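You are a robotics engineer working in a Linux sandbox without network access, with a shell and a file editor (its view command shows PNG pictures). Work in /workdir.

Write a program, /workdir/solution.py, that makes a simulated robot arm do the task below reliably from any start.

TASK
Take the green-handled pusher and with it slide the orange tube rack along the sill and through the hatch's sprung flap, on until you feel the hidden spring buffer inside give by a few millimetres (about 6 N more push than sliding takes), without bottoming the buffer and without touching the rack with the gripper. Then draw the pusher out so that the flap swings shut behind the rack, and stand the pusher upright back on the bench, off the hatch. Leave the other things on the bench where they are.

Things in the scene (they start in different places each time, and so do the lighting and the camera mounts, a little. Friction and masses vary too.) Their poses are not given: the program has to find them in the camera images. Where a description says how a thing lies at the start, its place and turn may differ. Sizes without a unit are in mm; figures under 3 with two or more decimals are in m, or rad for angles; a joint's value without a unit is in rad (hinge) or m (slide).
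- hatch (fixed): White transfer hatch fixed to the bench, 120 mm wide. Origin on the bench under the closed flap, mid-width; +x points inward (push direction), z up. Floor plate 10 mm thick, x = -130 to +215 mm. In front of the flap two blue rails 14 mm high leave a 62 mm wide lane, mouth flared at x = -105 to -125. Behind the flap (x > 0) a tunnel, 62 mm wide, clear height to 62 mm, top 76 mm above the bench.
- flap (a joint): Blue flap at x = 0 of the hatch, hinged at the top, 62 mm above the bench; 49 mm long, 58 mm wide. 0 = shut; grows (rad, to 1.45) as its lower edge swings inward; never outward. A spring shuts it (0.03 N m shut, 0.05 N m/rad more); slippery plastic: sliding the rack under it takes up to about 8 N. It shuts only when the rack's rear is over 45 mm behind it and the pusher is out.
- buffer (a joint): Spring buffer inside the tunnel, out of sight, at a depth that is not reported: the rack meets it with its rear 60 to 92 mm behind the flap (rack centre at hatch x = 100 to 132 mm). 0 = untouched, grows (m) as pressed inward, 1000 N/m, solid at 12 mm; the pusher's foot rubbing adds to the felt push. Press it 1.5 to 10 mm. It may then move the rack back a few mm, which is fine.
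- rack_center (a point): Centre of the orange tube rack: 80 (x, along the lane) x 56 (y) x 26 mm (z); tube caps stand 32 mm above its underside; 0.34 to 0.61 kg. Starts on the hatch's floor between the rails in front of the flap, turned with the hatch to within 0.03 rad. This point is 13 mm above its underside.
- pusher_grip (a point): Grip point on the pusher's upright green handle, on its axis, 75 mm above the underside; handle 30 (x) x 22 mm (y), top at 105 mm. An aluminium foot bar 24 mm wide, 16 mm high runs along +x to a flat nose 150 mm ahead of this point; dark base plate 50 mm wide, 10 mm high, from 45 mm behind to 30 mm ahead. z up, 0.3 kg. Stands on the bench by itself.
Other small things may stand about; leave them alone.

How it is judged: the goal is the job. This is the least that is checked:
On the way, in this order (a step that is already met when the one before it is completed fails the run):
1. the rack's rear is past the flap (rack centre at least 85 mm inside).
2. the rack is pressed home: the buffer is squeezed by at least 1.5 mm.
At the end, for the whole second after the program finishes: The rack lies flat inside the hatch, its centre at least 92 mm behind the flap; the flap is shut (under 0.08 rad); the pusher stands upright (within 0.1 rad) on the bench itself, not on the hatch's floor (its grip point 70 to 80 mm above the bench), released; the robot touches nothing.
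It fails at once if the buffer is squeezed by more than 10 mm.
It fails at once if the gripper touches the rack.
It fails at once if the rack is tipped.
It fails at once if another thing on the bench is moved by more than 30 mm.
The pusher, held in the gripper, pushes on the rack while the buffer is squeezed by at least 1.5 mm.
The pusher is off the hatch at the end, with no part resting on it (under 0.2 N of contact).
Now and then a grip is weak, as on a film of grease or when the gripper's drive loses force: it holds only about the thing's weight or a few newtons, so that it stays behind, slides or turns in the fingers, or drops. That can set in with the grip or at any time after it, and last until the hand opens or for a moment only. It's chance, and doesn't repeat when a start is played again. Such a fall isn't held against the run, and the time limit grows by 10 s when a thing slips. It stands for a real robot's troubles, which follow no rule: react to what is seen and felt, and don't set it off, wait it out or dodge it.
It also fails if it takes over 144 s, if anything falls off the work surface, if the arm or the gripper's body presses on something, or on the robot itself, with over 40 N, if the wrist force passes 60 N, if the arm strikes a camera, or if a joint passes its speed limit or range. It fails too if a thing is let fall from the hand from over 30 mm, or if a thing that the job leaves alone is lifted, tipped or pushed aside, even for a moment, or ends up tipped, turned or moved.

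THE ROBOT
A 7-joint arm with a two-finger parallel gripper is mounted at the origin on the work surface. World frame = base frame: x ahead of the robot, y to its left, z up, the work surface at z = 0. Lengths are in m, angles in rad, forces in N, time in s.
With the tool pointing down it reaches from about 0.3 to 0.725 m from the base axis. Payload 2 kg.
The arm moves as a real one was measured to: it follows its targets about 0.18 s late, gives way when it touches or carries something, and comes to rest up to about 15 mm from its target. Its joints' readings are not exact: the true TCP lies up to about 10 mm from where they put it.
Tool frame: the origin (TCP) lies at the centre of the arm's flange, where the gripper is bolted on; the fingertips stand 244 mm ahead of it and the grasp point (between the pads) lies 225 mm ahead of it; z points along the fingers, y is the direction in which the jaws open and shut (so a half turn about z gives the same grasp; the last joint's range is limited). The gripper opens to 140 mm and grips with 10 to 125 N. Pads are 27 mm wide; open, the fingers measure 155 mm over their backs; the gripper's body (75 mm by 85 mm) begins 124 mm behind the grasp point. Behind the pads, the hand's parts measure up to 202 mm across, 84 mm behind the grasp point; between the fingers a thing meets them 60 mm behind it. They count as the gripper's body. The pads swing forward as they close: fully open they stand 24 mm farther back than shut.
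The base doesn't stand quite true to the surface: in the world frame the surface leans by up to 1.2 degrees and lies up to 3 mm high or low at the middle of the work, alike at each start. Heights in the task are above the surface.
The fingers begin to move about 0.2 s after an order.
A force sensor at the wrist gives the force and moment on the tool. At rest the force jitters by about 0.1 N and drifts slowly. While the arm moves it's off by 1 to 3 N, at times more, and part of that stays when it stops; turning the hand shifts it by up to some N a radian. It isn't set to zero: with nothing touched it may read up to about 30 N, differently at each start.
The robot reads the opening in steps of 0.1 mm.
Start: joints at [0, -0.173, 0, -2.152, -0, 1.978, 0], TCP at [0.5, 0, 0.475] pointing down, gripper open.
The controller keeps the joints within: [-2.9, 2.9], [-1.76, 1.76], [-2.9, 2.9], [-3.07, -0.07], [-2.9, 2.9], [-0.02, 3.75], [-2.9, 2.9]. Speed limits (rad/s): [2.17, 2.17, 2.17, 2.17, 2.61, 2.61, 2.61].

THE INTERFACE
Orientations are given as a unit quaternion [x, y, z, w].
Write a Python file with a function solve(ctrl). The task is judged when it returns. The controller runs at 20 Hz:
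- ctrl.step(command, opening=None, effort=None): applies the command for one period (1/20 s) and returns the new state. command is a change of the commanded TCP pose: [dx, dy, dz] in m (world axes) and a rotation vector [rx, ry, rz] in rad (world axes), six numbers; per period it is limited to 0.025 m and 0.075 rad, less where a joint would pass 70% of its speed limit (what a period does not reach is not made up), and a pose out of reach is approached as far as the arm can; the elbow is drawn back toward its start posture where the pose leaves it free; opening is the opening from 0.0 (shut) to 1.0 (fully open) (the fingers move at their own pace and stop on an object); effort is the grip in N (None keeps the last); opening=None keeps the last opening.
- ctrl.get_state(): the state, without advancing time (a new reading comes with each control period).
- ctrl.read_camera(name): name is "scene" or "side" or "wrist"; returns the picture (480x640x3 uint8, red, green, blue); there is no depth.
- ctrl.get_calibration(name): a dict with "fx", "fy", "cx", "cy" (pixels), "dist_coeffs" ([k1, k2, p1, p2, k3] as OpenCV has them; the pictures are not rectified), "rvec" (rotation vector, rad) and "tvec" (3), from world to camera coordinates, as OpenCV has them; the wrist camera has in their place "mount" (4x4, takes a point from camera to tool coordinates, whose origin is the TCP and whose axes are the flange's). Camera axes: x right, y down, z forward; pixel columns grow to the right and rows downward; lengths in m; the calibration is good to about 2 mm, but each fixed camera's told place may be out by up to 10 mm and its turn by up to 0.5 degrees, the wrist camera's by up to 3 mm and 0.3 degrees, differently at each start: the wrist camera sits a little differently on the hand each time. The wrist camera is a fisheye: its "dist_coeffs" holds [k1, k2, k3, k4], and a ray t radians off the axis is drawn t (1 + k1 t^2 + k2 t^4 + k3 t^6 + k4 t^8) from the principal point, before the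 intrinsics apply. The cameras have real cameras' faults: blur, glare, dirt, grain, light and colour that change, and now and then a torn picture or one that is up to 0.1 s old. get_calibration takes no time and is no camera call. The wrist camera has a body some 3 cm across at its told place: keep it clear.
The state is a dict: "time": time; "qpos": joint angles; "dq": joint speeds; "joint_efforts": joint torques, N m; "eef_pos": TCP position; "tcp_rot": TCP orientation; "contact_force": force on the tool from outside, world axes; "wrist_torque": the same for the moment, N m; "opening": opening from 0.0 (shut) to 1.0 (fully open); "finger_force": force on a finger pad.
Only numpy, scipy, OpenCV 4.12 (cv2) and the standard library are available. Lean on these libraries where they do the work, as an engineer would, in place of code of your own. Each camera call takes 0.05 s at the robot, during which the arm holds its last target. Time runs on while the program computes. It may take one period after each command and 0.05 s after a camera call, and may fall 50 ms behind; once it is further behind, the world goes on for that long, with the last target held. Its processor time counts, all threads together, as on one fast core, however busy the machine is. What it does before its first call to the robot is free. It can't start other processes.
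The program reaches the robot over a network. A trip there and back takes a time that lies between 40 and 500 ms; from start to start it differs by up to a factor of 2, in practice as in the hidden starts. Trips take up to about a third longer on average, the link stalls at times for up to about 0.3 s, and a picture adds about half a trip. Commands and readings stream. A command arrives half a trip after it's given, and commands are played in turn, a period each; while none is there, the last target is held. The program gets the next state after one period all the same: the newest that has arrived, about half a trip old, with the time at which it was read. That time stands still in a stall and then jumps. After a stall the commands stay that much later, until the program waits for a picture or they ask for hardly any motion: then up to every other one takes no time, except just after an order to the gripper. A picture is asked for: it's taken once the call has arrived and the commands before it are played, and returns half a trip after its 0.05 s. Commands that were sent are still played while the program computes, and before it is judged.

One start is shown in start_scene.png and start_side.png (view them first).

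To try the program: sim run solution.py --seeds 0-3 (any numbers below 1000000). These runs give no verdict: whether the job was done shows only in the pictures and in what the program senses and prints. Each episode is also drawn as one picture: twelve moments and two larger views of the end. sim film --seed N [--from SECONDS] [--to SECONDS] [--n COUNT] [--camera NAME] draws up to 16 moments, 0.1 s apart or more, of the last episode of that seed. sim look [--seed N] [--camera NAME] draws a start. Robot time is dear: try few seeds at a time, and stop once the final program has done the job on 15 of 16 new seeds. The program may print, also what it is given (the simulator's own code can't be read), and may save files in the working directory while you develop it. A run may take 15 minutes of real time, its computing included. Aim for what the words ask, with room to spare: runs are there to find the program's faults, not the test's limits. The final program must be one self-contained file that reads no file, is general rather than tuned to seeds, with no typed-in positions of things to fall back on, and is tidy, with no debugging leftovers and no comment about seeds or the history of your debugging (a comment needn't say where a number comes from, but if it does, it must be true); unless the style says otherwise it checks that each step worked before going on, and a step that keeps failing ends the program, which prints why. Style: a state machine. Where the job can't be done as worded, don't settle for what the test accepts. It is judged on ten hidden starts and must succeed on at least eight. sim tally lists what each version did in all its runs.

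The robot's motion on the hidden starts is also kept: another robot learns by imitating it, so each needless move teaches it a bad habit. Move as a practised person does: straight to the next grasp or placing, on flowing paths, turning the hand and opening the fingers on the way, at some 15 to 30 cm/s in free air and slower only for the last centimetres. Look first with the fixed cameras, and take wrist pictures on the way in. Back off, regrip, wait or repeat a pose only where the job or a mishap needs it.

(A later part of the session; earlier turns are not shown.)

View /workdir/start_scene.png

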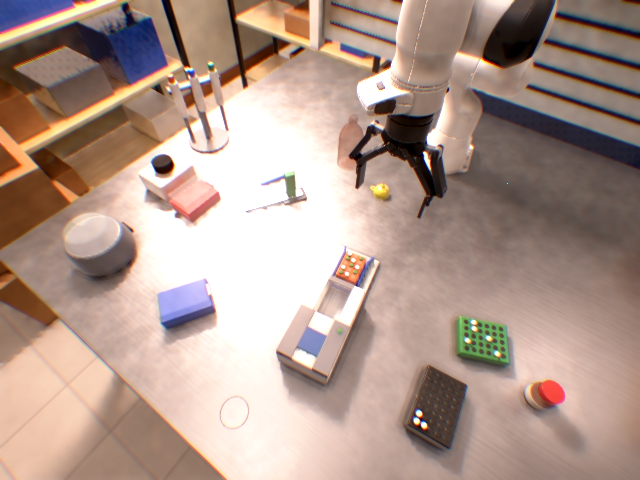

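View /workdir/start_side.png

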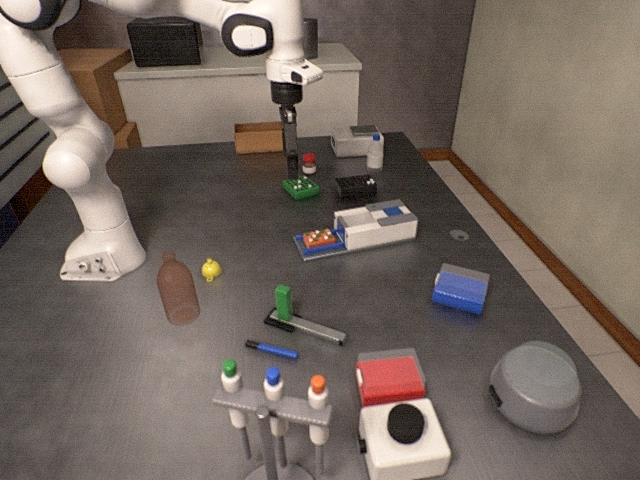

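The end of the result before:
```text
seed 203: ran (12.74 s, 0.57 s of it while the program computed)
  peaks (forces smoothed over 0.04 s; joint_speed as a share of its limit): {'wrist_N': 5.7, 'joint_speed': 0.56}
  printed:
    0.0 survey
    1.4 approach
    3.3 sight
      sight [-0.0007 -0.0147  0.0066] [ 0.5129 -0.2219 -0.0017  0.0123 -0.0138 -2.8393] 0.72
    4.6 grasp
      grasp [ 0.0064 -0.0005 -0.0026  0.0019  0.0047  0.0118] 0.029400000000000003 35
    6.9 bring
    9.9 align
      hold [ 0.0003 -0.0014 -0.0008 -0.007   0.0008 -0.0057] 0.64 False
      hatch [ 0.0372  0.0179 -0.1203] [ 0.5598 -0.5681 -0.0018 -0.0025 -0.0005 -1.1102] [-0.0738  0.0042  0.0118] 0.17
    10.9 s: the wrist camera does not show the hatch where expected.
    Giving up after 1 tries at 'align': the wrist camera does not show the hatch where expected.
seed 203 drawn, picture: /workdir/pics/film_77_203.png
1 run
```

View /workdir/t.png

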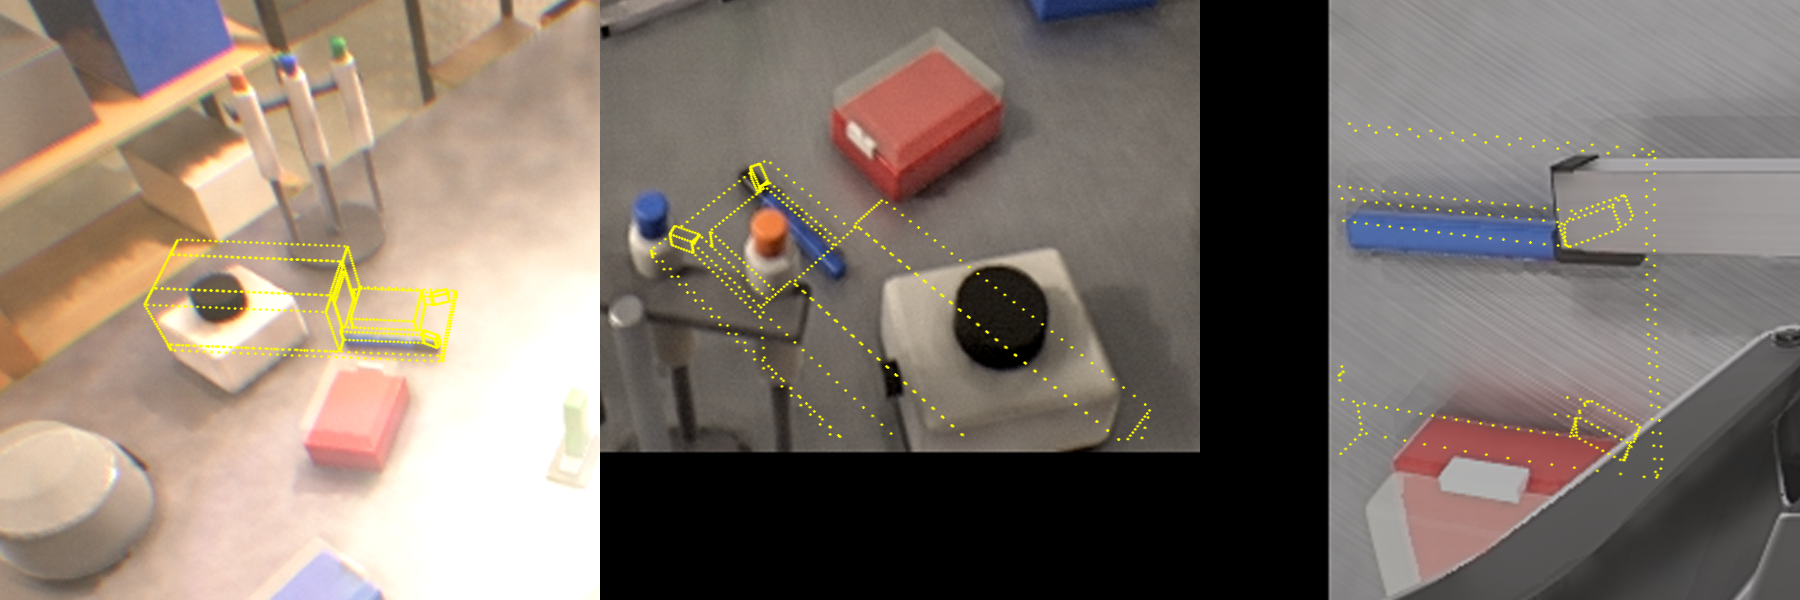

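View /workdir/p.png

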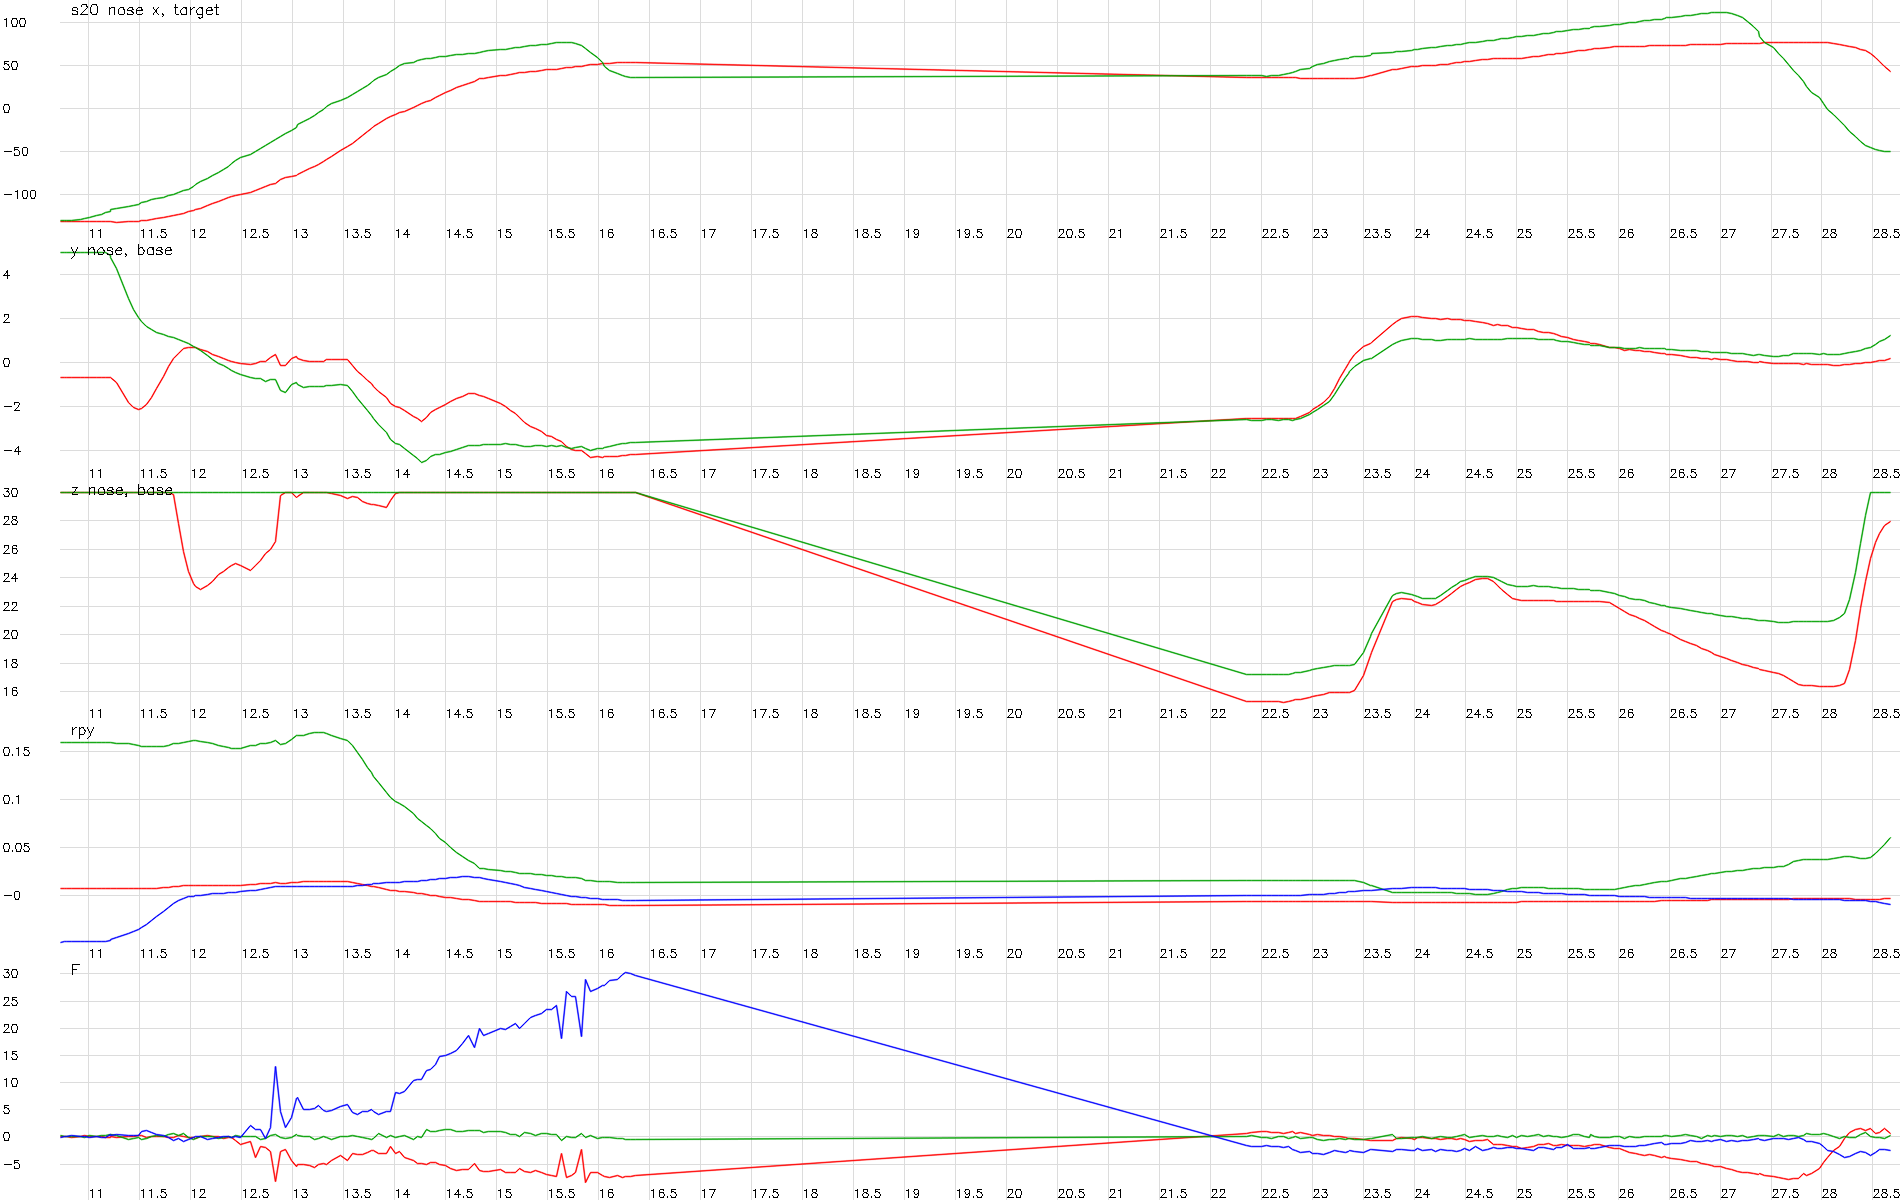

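```bash
cd /workdir; cp data/s203.pkl data/s8203.pkl; python3 - <<'E'
s=open('main.py').read()
a=s.index("def common_peak");b=s.index("def likeness")
s=s[:a]+'''def common_peaks(scores):
    """The most promising spots in one stack of plans per camera, allowing for the cameras' disagreement.

    Yields the layer and each camera's own idea of the spot.
    """
    slack = 3
    kernel = np.ones((2 * slack + 1,) * 2)
    spread = np.array([[cv2.dilate(plan, kernel) + 0.01 * plan for plan in stack] for stack in scores])
    total = np.sqrt(np.mean(spread ** 2, axis=0))  # favours the camera that is not dazzled
    least = max(0.25, 0.6 * total.max())
    for _ in range(3):
        if total.max() < least:
            return
        layer, row, column = np.unravel_index(total.argmax(), total.shape)
        distance = np.hypot(*(np.indices(total.shape[1:]) - [[[row]], [[column]]]))
        peaks = [cv2.minMaxLoc(stack[layer], np.uint8(distance <= 2 * slack))[1::2] for stack in scores]
        strongest, its_cell = max(peaks)
        cells = np.array([cell if score > strongest / 3 else its_cell for score, cell in peaks])
        yield layer, PLAN_CORNER + PLAN_CELL * cells
        total[:, distance < 5 * slack] = 0


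'''+s[b:]
a=s.index("def find_standing_pusher");b=s.index("# ---------------------------------------------------------------- measuring")
s=s[:a]+'''def best_match(shape, views, scores, attitudes):
    """The shape's pose at the spot where it fits best, or None, and the score. attitudes has a list per layer."""
    matches = [agreed_pose(shape, views, spots, attitudes[layer]) for layer, spots in common_peaks(scores)]
    globals()['LAST'] = [round(float(m[1]), 2) for m in matches]  #D
    return max([(None, GOOD_MATCH), *matches], key=lambda match: match[1])


def find_standing_pusher(views):
    """Looks for a slim green post, then for the foot's heading."""
    posts = []
    for view in views:
        slices = [cv2.morphologyEx(cv2.GaussianBlur(view.plan(GREEN, z * MM), (0, 0), 1.5),
                                   cv2.MORPH_TOPHAT, np.ones((13, 13))) for z in (25, 45, 65, 85, 100)]
        posts.append([np.tanh(np.min(slices, axis=0) / 0.12)])
    return best_match(PUSHER_OUTLINE, views, posts, [turned(pose(), np.radians(np.arange(0, 360, 5)))])


def find_fallen_pusher(views):
    """Looks for a green bar lying on the bench, then for the foot at either end."""
    bars = [likeness(view.plan(GREEN, 22 * MM), 45, 0, 16) for view in views]
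    left, right = (pose((0, 0, 20 * MM), (side * FALLEN_ROLL, 0, 0)) @ pose((0, 0, -60 * MM)) for side in (-1, 1))
    attitudes = [turned(left, yaw + EITHER_WAY) + turned(right, yaw + EITHER_WAY) for yaw in PATTERN_YAWS + np.pi / 2]
    return best_match(PUSHER_OUTLINE, views, bars, attitudes)


def find_hatch(views):
    """Looks for the orange rack between blue rails, then for the hatch around it."""
    lanes = [np.sqrt(likeness(view.plan(ORANGE, 30 * MM), 40, 0, 28) * likeness(view.plan(BLUE, 20 * MM), 55, 29, 41))
             for view in views]
    beyond_rack = pose((-MID_LANE[0, 3], 0, 0))
    return best_match(HATCH, views, lanes, [turned(beyond_rack, yaw + EITHER_WAY) for yaw in PATTERN_YAWS])


'''+s[b:]
s=s.replace("PATTERN_YAWS = ","GOOD_MATCH = 0.45  # least edge score in the fixed cameras\nPATTERN_YAWS = ",1).replace("GOOD_FIT = 0.38","GOOD_FIT = 0.38  # least edge score in the wrist camera")
s=s.replace("and the mean score.\n    \"\"\"\n    origins","and their joint score.\n    \"\"\"\n    origins").replace("change), scores.mean()","change), np.sqrt(np.mean(scores ** 2))")
s=s.replace("self.hatch = find_hatch(views)","self.hatch, _ = find_hatch(views)").replace("HATCH = Shape(hatch_boxes() + RACK_IN_LANE)","HATCH = Shape(hatch_boxes() + RACK_IN_LANE, density=1.0)")
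s=s.replace('''        light_trim = self.arm.trim
        for target''','''        first_trim = light_trim = self.arm.trim
        for target''').replace('''            depth, force = self.nose()[0], (self.free_force - self.arm.force) @ self.hatch[:3, 0]
            if self.loose or force > JAM_FORCE or depth''','''            depth = self.nose()[0]
            force, _, lift = (self.free_force - self.arm.force) @ self.hatch[:3, :3]
            if self.loose or force > JAM_FORCE or -lift > GROUNDED_FORCE or depth''').replace('''        self.carry((self.lane(self.nose()[0] - 10 * MM), 0.15))
        return self.after("the grip gave way in the push" if self.loose else "the push did not find the buffer",
                          self.let_go)''','''        self.arm.trim = first_trim
        self.carry((self.lane(self.nose()[0] - 10 * MM), 0.15))
        return self.after("the pusher slipped or jammed before the buffer was felt", self.let_go)''')
s=s.replace("JAM_FORCE = 14.0\n","JAM_FORCE = 14.0\nGROUNDED_FORCE = 8.0  # downward, of a pusher that has slid in the fingers onto the hatch's floor\n")
open('main.py','w').write(s)
E
sim run cal.py --seeds 24-71,203 >> cal.txt; for s in $(seq 24 71) 203; do for c in scene side; do f=$(sim look --seed $s --camera $c | awk '{print $2}'); mv $f looks/${c}_$s.png; done; cp looks/wrist_0.png looks/wrist_$s.png; done
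cat > t3.py <<'E'
exec(open('main.py').read()); import off,time
cv2.setNumThreads(1)
np.set_printoptions(precision=2,suppress=True,linewidth=160)
def go(s,V):
    t=time.process_time();p,sc=find_standing_pusher(V);a=LAST;h,_=find_hatch(V);f=lambda p:None if p is None else to_vector(p)[[0,1,5]]
    print(s,f(p),a,f(h),LAST,'%.2fs'%(time.process_time()-t));return p,h
ims=[]
for s,d in off.starts():
    V=[View(*d[n]) for n in ('scene','side')];p,h=go(s,V)
    if 24<=s<72 and p is not None and h is not None: ims.append(off.draw(V[1],[(PUSHER_OUTLINE,p),(HATCH,h)],240,1))
off.sheet(ims,8)
for s in (8203,8012,18,19):
  log,pics,N=off.load(s);V=[View(p[2],p[3],off.tool_of(p[4])) for p in pics]
  for i in range(7):
    if i<len(pics) and pics[i][0]=='scene': go(s,V[i:i+2]);find_fallen_pusher(V[i:i+2]);print('   fallen',LAST)
E
OMP_NUM_THREADS=1 python3 t3.py
```

View /workdir/t.png

```text
0 [ 0.47 -0.37 -1.03] [0.84] [ 0.64 -0.01 -0.26] [0.64, 0.42, 0.52] 0.48s
1 [ 0.6  -0.22  2.16] [0.82] [0.72 0.04 0.16] [0.7, 0.51] 0.39s
2 [ 0.51 -0.17 -2.41] [0.78, 0.45, 0.5] [ 0.7  -0.05 -0.17] [0.66, 0.41, 0.41] 0.64s
3 [ 0.53 -0.17 -1.61] [0.87, 0.4, 0.49] [0.63 0.04 0.01] [0.63, 0.47] 0.59s
4 [ 0.57 -0.25  2.72] [0.83, 0.38, 0.46] [ 0.71 -0.   -0.18] [0.7, 0.38, 0.4] 0.69s
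5 [ 0.46 -0.2   1.37] [0.84, 0.53] [ 0.71  0.19 -0.09] [0.68, 0.54, 0.39] 0.62s
6 [ 0.36 -0.24 -0.32] [0.79] [ 0.65 -0.04 -0.1 ] [0.61, 0.44, 0.26] 0.49s
7 [ 0.45 -0.17  0.76] [0.89, 0.41, 0.37] [ 0.68  0.01 -0.14] [0.73, 0.46, 0.43] 0.66s
8 [ 0.53 -0.39  0.69] [0.69, 0.31, 0.41] [0.7 0.1 0.1] [0.57, 0.48, 0.28] 0.67s
9 [ 0.56 -0.33  1.52] [0.8] [0.65 0.07 0.1 ] [0.6, 0.56, 0.37] 0.45s
10 [ 0.5  -0.19  0.83] [0.81] [ 0.68  0.07 -0.18] [0.74, 0.49, 0.4] 0.45s
11 [ 0.4  -0.18 -0.01] [0.74, 0.45, 0.37] [ 0.67 -0.06 -0.2 ] [0.7, 0.37, 0.42] 0.67s
12 [ 0.56 -0.26 -0.31] [0.83] [ 0.66  0.04 -0.15] [0.69, 0.42, 0.38] 0.44s
13 [ 0.5  -0.35  0.19] [0.78, 0.41, 0.37] [ 0.71  0.03 -0.12] [0.64, 0.43, 0.39] 0.63s
14 [ 0.53 -0.27  0.43] [0.87, 0.36, 0.43] [ 0.63 -0.05  0.14] [0.69, 0.41, 0.4] 0.65s
15 [ 0.54 -0.2   2.25] [0.84, 0.41, 0.43] [ 0.71  0.17 -0.24] [0.61, 0.43, 0.42] 0.66s
16 [ 0.57 -0.17 -3.02] [0.68] [ 0.65  0.02 -0.07] [0.53, 0.49, 0.37] 0.46s
17 [ 0.37 -0.22 -1.3 ] [0.77, 0.29, 0.46] [ 0.67 -0.11 -0.07] [0.65, 0.48, 0.37] 0.63s
18 [ 0.59 -0.2   0.2 ] [0.82, 0.43] [ 0.69  0.04 -0.21] [0.67, 0.38, 0.4] 0.59s
19 [ 0.42 -0.38  0.69] [0.85, 0.35, 0.39] [ 0.71  0.1  -0.2 ] [0.73, 0.46, 0.49] 0.70s
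20 [ 0.53 -0.26 -2.53] [0.62, 0.46, 0.5] [ 0.67 -0.09 -0.02] [0.65, 0.29, 0.37] 0.67s
21 [ 0.52 -0.23 -0.67] [0.81, 0.4] [ 0.62 -0.07 -0.17] [0.63, 0.45, 0.4] 0.56s
22 [ 0.47 -0.28  1.18] [0.84, 0.42, 0.4] [ 0.69 -0.07  0.04] [0.5, 0.48, 0.37] 0.62s
23 [ 0.48 -0.14 -2.12] [0.87, 0.46, 0.35] [ 0.69  0.03 -0.19] [0.71, 0.44, 0.45] 0.61s
24 [ 0.49 -0.4   0.95] [0.81, 0.65, 0.35] [ 0.62  0.07 -0.01] [0.59, 0.49] 0.58s
25 [ 0.59 -0.29 -0.64] [0.85, 0.36, 0.42] [ 0.7  -0.1  -0.06] [0.56, 0.48, 0.36] 0.63s
26 [ 0.52 -0.34  2.56] [0.82, 0.46] [0.67 0.01 0.08] [0.57, 0.46, 0.26] 0.52s
27 [ 0.52 -0.33  0.5 ] [0.81, 0.42, 0.32] [ 0.62  0.04 -0.09] [0.59, 0.49] 0.57s
28 [ 0.56 -0.23  1.12] [0.87, 0.31, 0.39] [ 0.72  0.04 -0.22] [0.69, 0.44, 0.32] 0.65s
29 [ 0.59 -0.19 -2.49] [0.71, 0.28, 0.36] None [0.44, 0.38, 0.29] 0.69s
30 [ 0.53 -0.38  0.88] [0.8, 0.34, 0.38] [0.7  0.02 0.03] [0.62, 0.52, 0.24] 0.68s
31 [ 0.5  -0.24 -0.7 ] [0.74, 0.37, 0.38] [ 0.63 -0.05 -0.02] [0.58, 0.22, 0.33] 0.64s
32 [ 0.59 -0.23 -0.82] [0.83] [ 0.68  0.13 -0.11] [0.64, 0.32, 0.49] 0.44s
33 [ 0.48 -0.24  1.58] [0.76] [ 0.69 -0.03 -0.12] [0.63, 0.45, 0.33] 0.43s
34 [ 0.56 -0.31 -0.87] [0.88, 0.52, 0.51] [0.67 0.12 0.02] [0.71, 0.54, 0.35] 0.63s
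35 [ 0.52 -0.33 -1.88] [0.8, 0.31] [0.63 0.03 0.17] [0.59, 0.36, 0.32] 0.55s
36 [ 0.47 -0.27 -1.62] [0.84, 0.3, 0.41] [ 0.7   0.04 -0.06] [0.59, 0.52, 0.4] 0.68s
37 [ 0.52 -0.4   2.11] [0.8, 0.51, 0.43] [0.63 0.11 0.05] [0.64, 0.54, 0.37] 0.71s
38 [ 0.52 -0.22  0.04] [0.74, 0.4, 0.31] [ 0.64 -0.06  0.01] [0.56, 0.49, 0.34] 0.68s
39 [ 0.54 -0.27 -1.95] [0.85, 0.45, 0.41] [ 0.69  0.08 -0.11] [0.67, 0.45, 0.46] 0.64s
40 [ 0.49 -0.22  1.87] [0.86] [ 0.74  0.05 -0.19] [0.73, 0.5, 0.34] 0.43s
41 [ 0.37 -0.25  0.55] [0.88, 0.4, 0.51] [0.69 0.05 0.11] [0.66, 0.49, 0.19] 0.63s
42 [ 0.51 -0.26 -0.89] [0.88, 0.48, 0.5] [0.61 0.11 0.05] [0.57, 0.56, 0.4] 0.63s
43 [ 0.43 -0.36 -1.22] [0.87] [ 0.67 -0.15  0.11] [0.56, 0.57] 0.36s
44 [ 0.48 -0.16 -0.42] [0.76] [ 0.67 -0.03  0.15] [0.59, 0.45, 0.36] 0.43s
45 [ 0.51 -0.34  1.45] [0.74] [0.7  0.01 0.1 ] [0.63, 0.46, 0.39] 0.44s
46 [ 0.53 -0.33 -0.56] [0.75] [ 0.66 -0.11  0.02] [0.64, 0.48, 0.31] 0.45s
47 [ 0.52 -0.19 -0.97] [0.87, 0.51, 0.38] [ 0.7  -0.01 -0.17] [0.72, 0.48, 0.4] 0.61s
48 [ 0.57 -0.42  0.82] [0.8, 0.41, 0.5] [0.66 0.03 0.05] [0.62, 0.53, 0.42] 0.60s
49 [ 0.43 -0.24 -1.51] [0.83, 0.37, 0.43] [ 0.7  -0.05  0.04] [0.67, 0.48, 0.37] 0.61s
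50 [ 0.54 -0.24 -1.23] [0.74, 0.38, 0.49] [0.66 0.05 0.16] [0.67, 0.55, 0.32] 0.59s
51 [ 0.51 -0.3   2.14] [0.85] [ 0.62 -0.04 -0.17] [0.67, 0.5, 0.24] 0.42s
52 [ 0.57 -0.25 -1.83] [0.77, 0.41, 0.44] [ 0.74  0.   -0.23] [0.65, 0.38, 0.21] 0.63s
53 [ 0.6  -0.07 -1.01] [0.87, 0.49, 0.41] [0.69 0.19 0.15] [0.76, 0.45, 0.5] 0.62s
54 [ 0.46 -0.29  1.56] [0.83, 0.41, 0.43] [ 0.61  0.02 -0.02] [0.67, 0.41, 0.34] 0.61s
55 [ 0.52 -0.24 -2.87] [0.88] [ 0.65  0.16 -0.14] [0.73, 0.52, 0.42] 0.45s
56 [ 0.56 -0.28  1.65] [0.7] [ 0.7  -0.11  0.07] [0.53, 0.45, 0.36] 0.43s
57 [ 0.52 -0.27 -0.33] [0.87] [ 0.69 -0.04 -0.1 ] [0.51, 0.61, 0.3] 0.44s
58 [ 0.5  -0.24  1.95] [0.81, 0.42, 0.41] [ 0.63  0.21 -0.18] [0.6, 0.4, 0.36] 0.59s
59 [ 0.48 -0.31  1.27] [0.84, 0.42] [ 0.65  0.1  -0.05] [0.54, 0.52, 0.41] 0.53s
60 [ 0.49 -0.31 -2.8 ] [0.82, 0.38, 0.5] [0.67 0.04 0.19] [0.64, 0.53, 0.31] 0.65s
61 [ 0.55 -0.16  2.71] [0.81, 0.38] [0.68 0.15 0.02] [0.55, 0.49, 0.37] 0.53s
62 [ 0.57 -0.4   2.34] [0.8, 0.3, 0.43] [ 0.69  0.09 -0.12] [0.65, 0.38, 0.39] 0.61s
63 [ 0.45 -0.19 -2.54] [0.89, 0.46, 0.4] [ 0.69  0.03 -0.  ] [0.64, 0.54, 0.41] 0.62s
64 [ 0.59 -0.39  2.34] [0.83] [ 0.68  0.04 -0.08] [0.66, 0.46, 0.39] 0.43s
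65 [ 0.51 -0.15 -2.78] [0.82, 0.37, 0.3] [ 0.61  0.04 -0.14] [0.64, 0.51, 0.37] 0.60s
66 [ 0.52 -0.14 -0.13] [0.81] [ 0.66 -0.02  0.02] [0.61, 0.45, 0.25] 0.42s
67 [ 0.52 -0.23 -1.92] [0.78] [ 0.62 -0.01 -0.09] [0.54, 0.51, 0.33] 0.44s
68 [ 0.55 -0.26 -0.29] [0.73, 0.46, 0.44] [0.72 0.09 0.04] [0.74, 0.52, 0.26] 0.64s
69 [ 0.52 -0.28 -2.29] [0.85, 0.4, 0.5] [0.71 0.1  0.09] [0.62, 0.52, 0.39] 0.65s
70 [ 0.44 -0.17 -2.31] [0.7, 0.31, 0.39] [0.62 0.01 0.15] [0.65, 0.39, 0.26] 0.63s
71 [ 0.5  -0.3  -2.38] [0.62, 0.33, 0.45] None [0.44, 0.21, 0.3] 0.67s
203 [ 0.51 -0.21 -2.85] [0.59] [ 0.64 -0.04 -0.14] [0.27, 0.52, 0.29] 0.44s
8203 [ 0.51 -0.21 -2.85] [0.6] [ 0.64 -0.04 -0.14] [0.26, 0.52, 0.29] 0.43s
   fallen [0.17, 0.19, 0.19]
8012 [ 0.56 -0.26 -0.31] [0.83] [ 0.66  0.04 -0.15] [0.69, 0.42, 0.38] 0.43s
   fallen [0.48, 0.33, 0.45]
8012 None [0.34, 0.39, 0.31] [ 0.67  0.04 -0.15] [0.7, 0.42, 0.38] 0.63s
   fallen [0.78, 0.26, 0.4]
8012 None [0.39, 0.28, 0.45] [ 0.67  0.04 -0.15] [0.7, 0.42, 0.39] 0.62s
   fallen [0.78, 0.26, 0.45]
18 [ 0.59 -0.2   0.2 ] [0.83, 0.38] [ 0.69  0.04 -0.21] [0.66, 0.38, 0.39] 0.55s
   fallen [0.36, 0.36, 0.4]
18 [ 0.46  0.08 -0.09] [0.52, 0.34] [ 0.69  0.04 -0.18] [0.63, 0.38, 0.27] 0.56s
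   fallen [0.18, 0.31, 0.21]
19 [ 0.42 -0.38  0.69] [0.85, 0.42, 0.35] [ 0.71  0.1  -0.2 ] [0.73, 0.46, 0.49] 0.63s
   fallen [0.41, 0.4, 0.34]
19 [ 0.47 -0.06  0.14] [0.7, 0.39, 0.36] None [0.38, 0.24, 0.26] 0.63s
   fallen [0.28, 0.42, 0.21]
```

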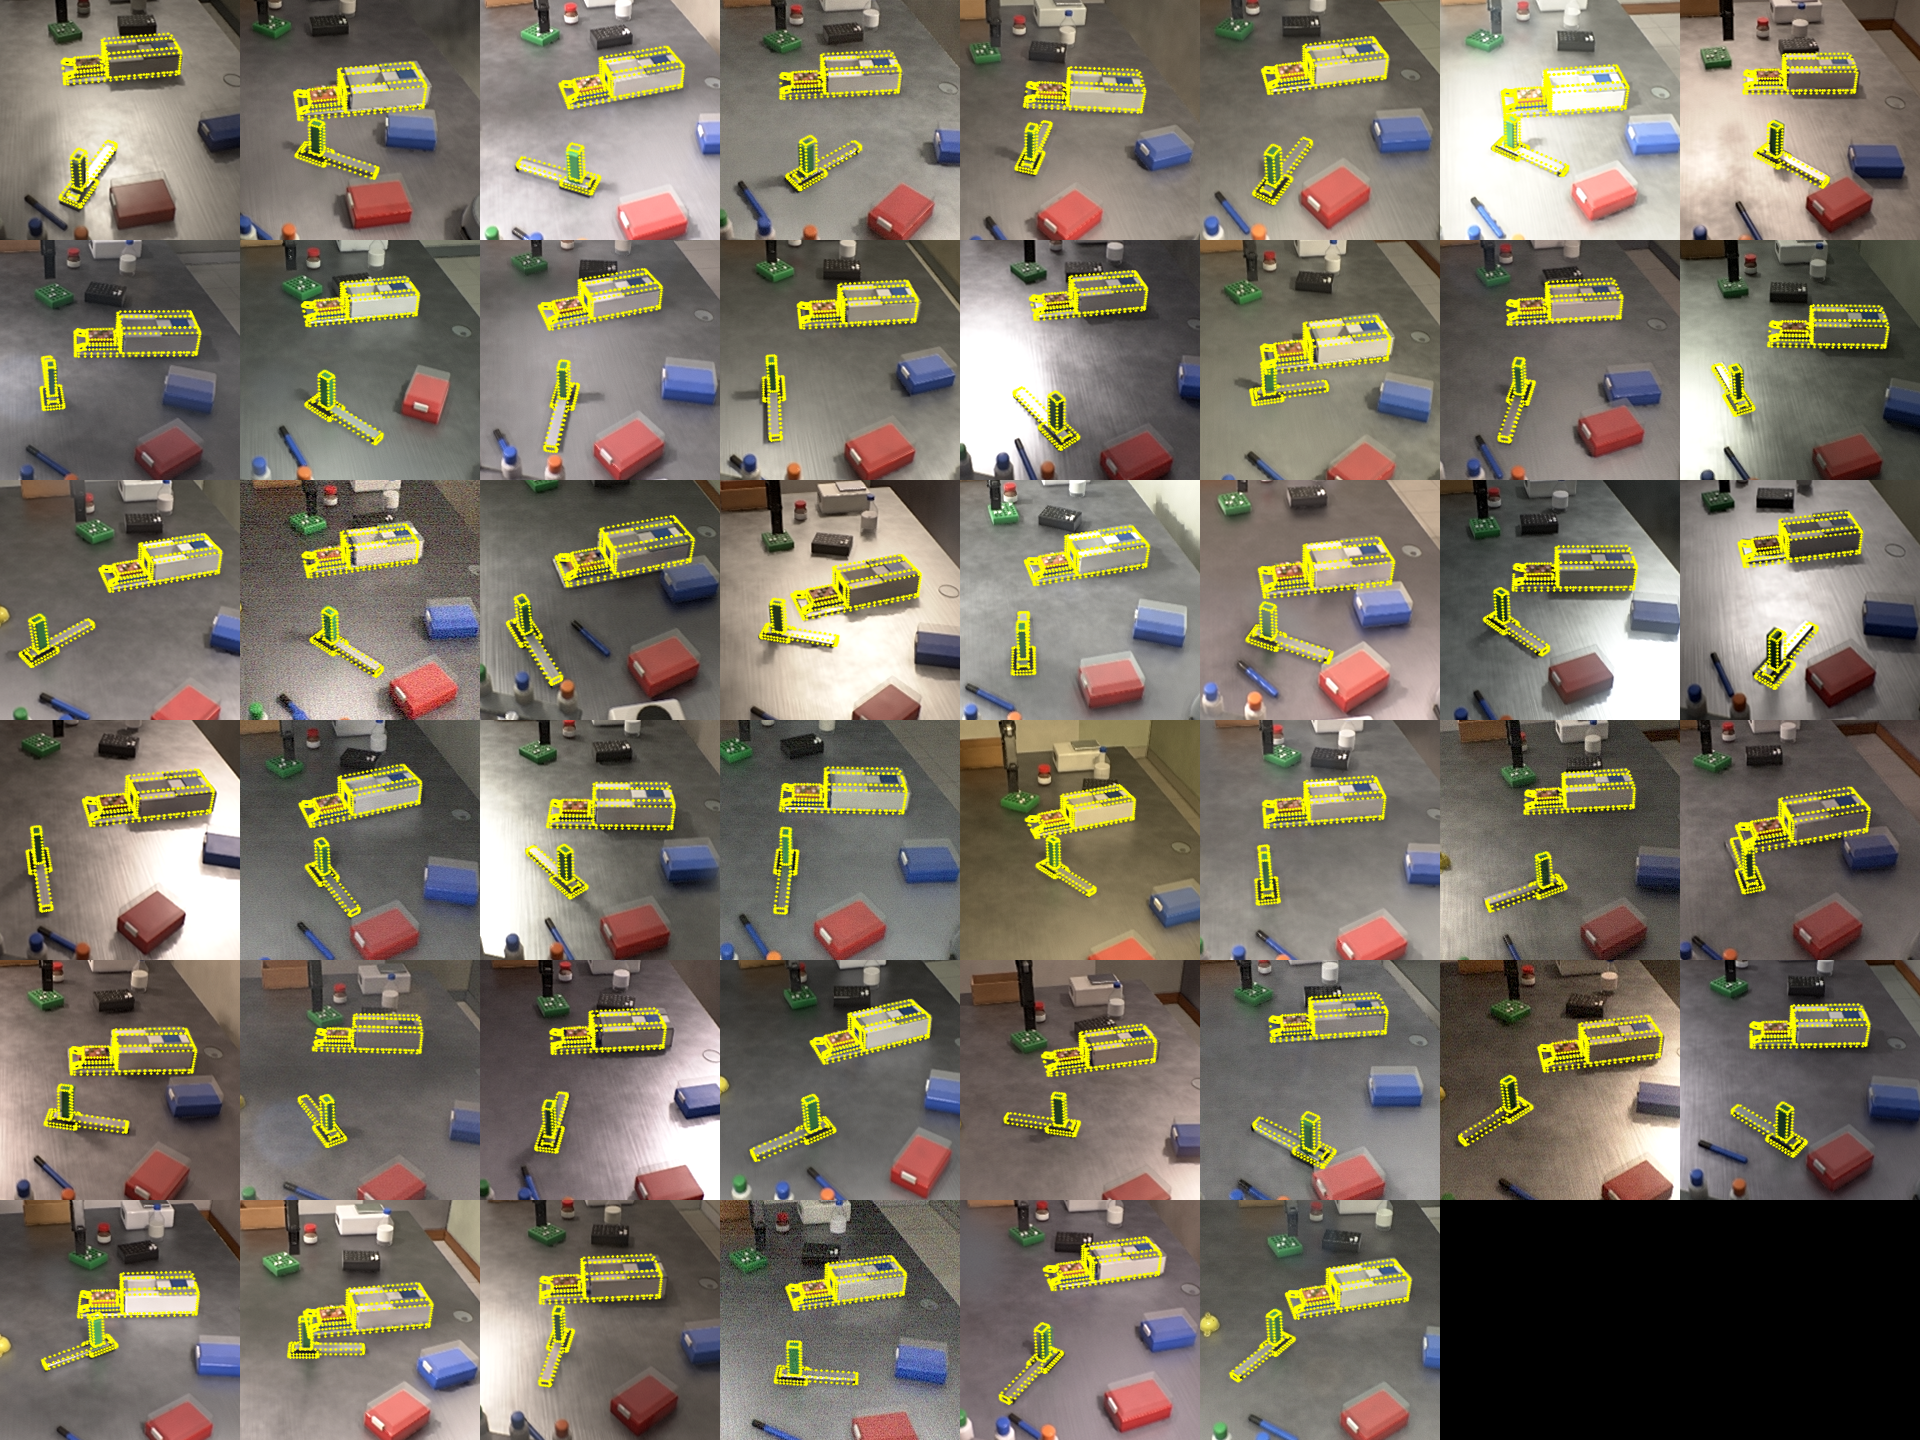

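```bash
cd /workdir; python3 - <<'E'
s=open('main.py').read()
s=s.replace('''    fits = [fit(shape, view, origin @ attitude, bench_slack(attitude), (4, 3, 2))
            for view, origin in zip(views, origins)]
    scores = np.array([edge_score(shape, view, place) for view, place in zip(views, fits)])
''','''    fits, scores = [], np.zeros(len(views))
    for index, (view, origin) in enumerate(zip(views, origins)):
        guesses = [origin @ attitude] + search(shape, view, headings(origin @ attitude, 0.05), (0.02, 0.02), 1)
        place, scores[index] = best_fit(shape, view, guesses, bench_slack(attitude), (4, 3, 2))
        fits.append(place)
''').replace("distance < 5 * slack","distance < 10 * slack").replace("GOOD_MATCH = 0.45","GOOD_MATCH = 0.38")
a=s.index("def best_fit");b=s.index("def is_fallen");h=s[a:b];s=s[:a]+s[b:];s=s.replace("def bench_slack",h+"def bench_slack")
open('main.py','w').write(s)
E
OMP_NUM_THREADS=1 python3 t3.py
```

View /workdir/t.png

```text
0 [ 0.47 -0.37 -1.03] [0.84] [ 0.65 -0.01 -0.24] [0.75] 0.42s
1 [ 0.6  -0.22  2.16] [0.82] [0.72 0.03 0.15] [0.73] 0.41s
2 [ 0.51 -0.17 -2.41] [0.78, 0.45] [ 0.7  -0.05 -0.17] [0.66, 0.31] 0.62s
3 [ 0.53 -0.17 -1.61] [0.87, 0.48] [0.63 0.04 0.01] [0.68] 0.56s
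4 [ 0.57 -0.25  2.72] [0.83, 0.47] [ 0.71 -0.   -0.18] [0.7, 0.4, 0.32] 0.77s
5 [ 0.46 -0.2   1.37] [0.84, 0.59] [ 0.71  0.19 -0.12] [0.73, 0.41, 0.31] 0.76s
6 [ 0.36 -0.24 -0.32] [0.79] [ 0.65 -0.04 -0.09] [0.67, 0.31, 0.35] 0.65s
7 [ 0.45 -0.17  0.76] [0.89, 0.5, 0.46] [ 0.68  0.01 -0.14] [0.73, 0.28, 0.33] 0.97s
8 [ 0.53 -0.39  0.69] [0.69, 0.34] [0.71 0.1  0.1 ] [0.69, 0.32] 0.71s
9 [ 0.56 -0.33  1.52] [0.8] [0.66 0.08 0.08] [0.72] 0.44s
10 [ 0.5  -0.19  0.83] [0.81] [ 0.68  0.07 -0.18] [0.74, 0.33] 0.58s
11 [ 0.4  -0.18 -0.01] [0.74, 0.47] [ 0.67 -0.06 -0.2 ] [0.71, 0.34, 0.3] 0.84s
12 [ 0.56 -0.26 -0.31] [0.83] [ 0.66  0.04 -0.15] [0.69, 0.26, 0.23] 0.69s
13 [ 0.5  -0.35  0.19] [0.78, 0.48] [ 0.71  0.03 -0.12] [0.68] 0.55s
14 [ 0.53 -0.27  0.43] [0.87, 0.46] [ 0.63 -0.05  0.13] [0.73] 0.56s
15 [ 0.54 -0.2   2.25] [0.84, 0.49] [ 0.72  0.17 -0.22] [0.74, 0.28] 0.70s
16 [ 0.57 -0.17 -3.02] [0.68] [ 0.66  0.02 -0.06] [0.7, 0.27] 0.58s
17 [ 0.37 -0.22 -1.3 ] [0.77, 0.37, 0.49] [ 0.68 -0.11 -0.06] [0.71] 0.68s
18 [ 0.59 -0.2   0.2 ] [0.82, 0.44] [ 0.69  0.04 -0.21] [0.67, 0.24] 0.76s
19 [ 0.42 -0.38  0.69] [0.85, 0.43] [ 0.71  0.1  -0.2 ] [0.76, 0.25] 0.71s
20 [ 0.53 -0.26 -2.54] [0.67, 0.55, 0.35] [ 0.67 -0.09 -0.01] [0.69, 0.34] 0.78s
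21 [ 0.52 -0.23 -0.67] [0.81, 0.41] [ 0.62 -0.08 -0.21] [0.68] 0.52s
22 [ 0.47 -0.28  1.18] [0.84, 0.52, 0.54] [ 0.71 -0.07  0.02] [0.68, 0.32, 0.35] 0.94s
23 [ 0.48 -0.14 -2.12] [0.87, 0.52] [ 0.69  0.03 -0.18] [0.75] 0.51s
24 [ 0.49 -0.4   0.95] [0.81, 0.46] [ 0.63  0.07 -0.01] [0.65] 0.52s
25 [ 0.59 -0.29 -0.64] [0.85, 0.42] [ 0.71 -0.1  -0.07] [0.68] 0.52s
26 [ 0.52 -0.34  2.56] [0.82, 0.54] [0.67 0.01 0.07] [0.66, 0.29] 0.63s
27 [ 0.52 -0.33  0.5 ] [0.81, 0.46] [ 0.63  0.04 -0.12] [0.68] 0.52s
28 [ 0.56 -0.23  1.12] [0.87, 0.39] [ 0.72  0.05 -0.21] [0.73, 0.35] 0.66s
29 [ 0.59 -0.19 -2.49] [0.71, 0.37] [ 0.71 -0.06 -0.11] [0.54] 0.57s
30 [ 0.53 -0.38  0.88] [0.8, 0.41] [0.7  0.02 0.03] [0.73, 0.28, 0.3] 0.86s
31 [ 0.5  -0.24 -0.7 ] [0.74, 0.37] [ 0.63 -0.05 -0.02] [0.58, 0.26, 0.25] 0.88s
32 [ 0.59 -0.23 -0.82] [0.83] [ 0.69  0.13 -0.12] [0.7, 0.32, 0.34] 0.64s
33 [ 0.48 -0.24  1.59] [0.8] [ 0.7  -0.03 -0.11] [0.69, 0.3] 0.53s
34 [ 0.56 -0.31 -0.87] [0.88, 0.55, 0.24] [0.67 0.12 0.03] [0.74, 0.37, 0.31] 0.91s
35 [ 0.52 -0.33 -1.88] [0.8, 0.4] [0.64 0.03 0.17] [0.6, 0.29, 0.33] 0.85s
36 [ 0.47 -0.27 -1.62] [0.84, 0.36] [ 0.71  0.04 -0.07] [0.72, 0.33] 0.65s
37 [ 0.52 -0.4   2.11] [0.8, 0.53] [0.65 0.11 0.06] [0.76, 0.38, 0.4] 0.76s
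38 [ 0.52 -0.21  0.  ] [0.77, 0.4] [ 0.65 -0.06  0.03] [0.65, 0.35] 0.68s
39 [ 0.54 -0.27 -1.95] [0.85, 0.53, 0.37] [ 0.69  0.09 -0.1 ] [0.73, 0.32, 0.32] 0.93s
40 [ 0.49 -0.22  1.87] [0.86] [ 0.74  0.05 -0.19] [0.73, 0.35] 0.54s
41 [ 0.37 -0.25  0.55] [0.88, 0.47] [0.7  0.05 0.11] [0.75, 0.2, 0.42] 0.75s
42 [ 0.51 -0.26 -0.89] [0.88, 0.5] [0.63 0.11 0.04] [0.7, 0.45] 0.64s
43 [ 0.43 -0.36 -1.22] [0.87] [ 0.66 -0.15  0.11] [0.73] 0.41s
44 [ 0.48 -0.16 -0.42] [0.76] [ 0.67 -0.03  0.16] [0.63] 0.39s
45 [ 0.51 -0.34  1.45] [0.82] [0.71 0.02 0.1 ] [0.72] 0.42s
46 [ 0.53 -0.33 -0.56] [0.75] [ 0.67 -0.11  0.03] [0.69, 0.33, 0.33] 0.77s
47 [ 0.52 -0.19 -0.97] [0.87, 0.52] [ 0.7  -0.01 -0.17] [0.72] 0.60s
48 [ 0.57 -0.42  0.82] [0.82, 0.5] [0.67 0.03 0.05] [0.73] 0.59s
49 [ 0.43 -0.24 -1.51] [0.83, 0.37] [ 0.71 -0.05  0.04] [0.69, 0.34] 0.68s
50 [ 0.54 -0.24 -1.23] [0.74, 0.45] [0.66 0.06 0.18] [0.76, 0.32] 0.68s
51 [ 0.51 -0.3   2.14] [0.85] [ 0.62 -0.04 -0.15] [0.72, 0.27, 0.39] 0.68s
52 [ 0.57 -0.25 -1.83] [0.77, 0.46, 0.53] [ 0.74  0.   -0.23] [0.7, 0.25] 0.81s
53 [ 0.6  -0.07 -1.01] [0.87, 0.54] [0.69 0.19 0.15] [0.76, 0.3, 0.28] 0.82s
54 [ 0.46 -0.29  1.56] [0.83, 0.45] [ 0.61  0.02 -0.02] [0.67, 0.38, 0.36] 0.76s
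55 [ 0.52 -0.24 -2.87] [0.88] [ 0.65  0.16 -0.14] [0.75, 0.36, 0.31] 0.67s
56 [ 0.56 -0.28  1.65] [0.7] [ 0.71 -0.11  0.06] [0.67] 0.43s
57 [ 0.52 -0.27 -0.33] [0.87] [ 0.68 -0.04 -0.08] [0.74, 0.33, 0.21] 0.64s
58 [ 0.5  -0.24  1.95] [0.81, 0.5] [ 0.63  0.21 -0.18] [0.66, 0.4] 0.63s
59 [ 0.48 -0.31  1.27] [0.84, 0.49] [ 0.67  0.1  -0.07] [0.7] 0.53s
60 [ 0.49 -0.31 -2.8 ] [0.82, 0.46] [0.68 0.05 0.18] [0.78, 0.33, 0.31] 0.81s
61 [ 0.55 -0.16  2.71] [0.81, 0.44] [0.69 0.16 0.04] [0.66] 0.56s
62 [ 0.57 -0.4   2.34] [0.8, 0.33] [ 0.69  0.09 -0.12] [0.65] 0.59s
63 [ 0.45 -0.19 -2.54] [0.89, 0.48] [ 0.7   0.03 -0.05] [0.75, 0.45] 0.70s
64 [ 0.59 -0.39  2.34] [0.83] [ 0.69  0.04 -0.09] [0.77, 0.35] 0.55s
65 [ 0.51 -0.15 -2.78] [0.82, 0.4, 0.3] [ 0.62  0.04 -0.13] [0.73, 0.27, 0.38] 0.95s
66 [ 0.52 -0.14 -0.13] [0.81] [ 0.66 -0.02  0.02] [0.64, 0.27, 0.25] 0.72s
67 [ 0.52 -0.23 -1.92] [0.78] [ 0.63 -0.01 -0.11] [0.69, 0.33, 0.32] 0.68s
68 [ 0.55 -0.26 -0.29] [0.73, 0.49] [0.72 0.09 0.04] [0.76, 0.3] 0.68s
69 [ 0.52 -0.28 -2.29] [0.85, 0.51] [0.72 0.1  0.08] [0.73] 0.61s
70 [ 0.45 -0.17 -2.31] [0.75, 0.4] [0.62 0.01 0.16] [0.7, 0.32, 0.27] 0.89s
71 [ 0.5  -0.3  -2.38] [0.63, 0.37] [0.61 0.01 0.05] [0.52, 0.27, 0.18] 0.81s
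203 [ 0.51 -0.21 -2.85] [0.59] [ 0.64 -0.04 -0.14] [0.3, 0.53, 0.25] 0.68s
8203 [ 0.51 -0.21 -2.85] [0.6] [ 0.64 -0.04 -0.14] [0.3, 0.53, 0.3] 0.64s
   fallen [0.21, 0.24, 0.2]
8012 [ 0.56 -0.26 -0.31] [0.83] [ 0.66  0.04 -0.15] [0.69, 0.27, 0.22] 0.67s
   fallen [0.51, 0.43, 0.48]
8012 [ 0.56 -0.06 -1.09] [0.39, 0.44] [ 0.67  0.04 -0.15] [0.7, 0.27, 0.23] 0.83s
   fallen [0.78, 0.26, 0.45]
8012 [ 0.56 -0.06 -1.09] [0.44, 0.37] [ 0.67  0.04 -0.15] [0.7, 0.25, 0.23] 0.77s
   fallen [0.78, 0.26, 0.5]
18 [ 0.59 -0.2   0.2 ] [0.83, 0.44] [ 0.69  0.04 -0.21] [0.66, 0.25, 0.33] 0.70s
   fallen [0.38, 0.36, 0.2]
18 [ 0.47  0.08 -0.09] [0.55, 0.38] [ 0.69  0.04 -0.2 ] [0.64, 0.3, 0.32] 0.76s
   fallen [0.19, 0.31, 0.26]
19 [ 0.42 -0.38  0.69] [0.85, 0.42] [ 0.71  0.1  -0.2 ] [0.76, 0.26] 0.65s
   fallen [0.42, 0.41, 0.41]
19 [ 0.47 -0.06  0.16] [0.77, 0.48] [ 0.74  0.14 -0.48] [0.46, 0.24, 0.27] 0.79s
   fallen [0.31, 0.43, 0.24]
```

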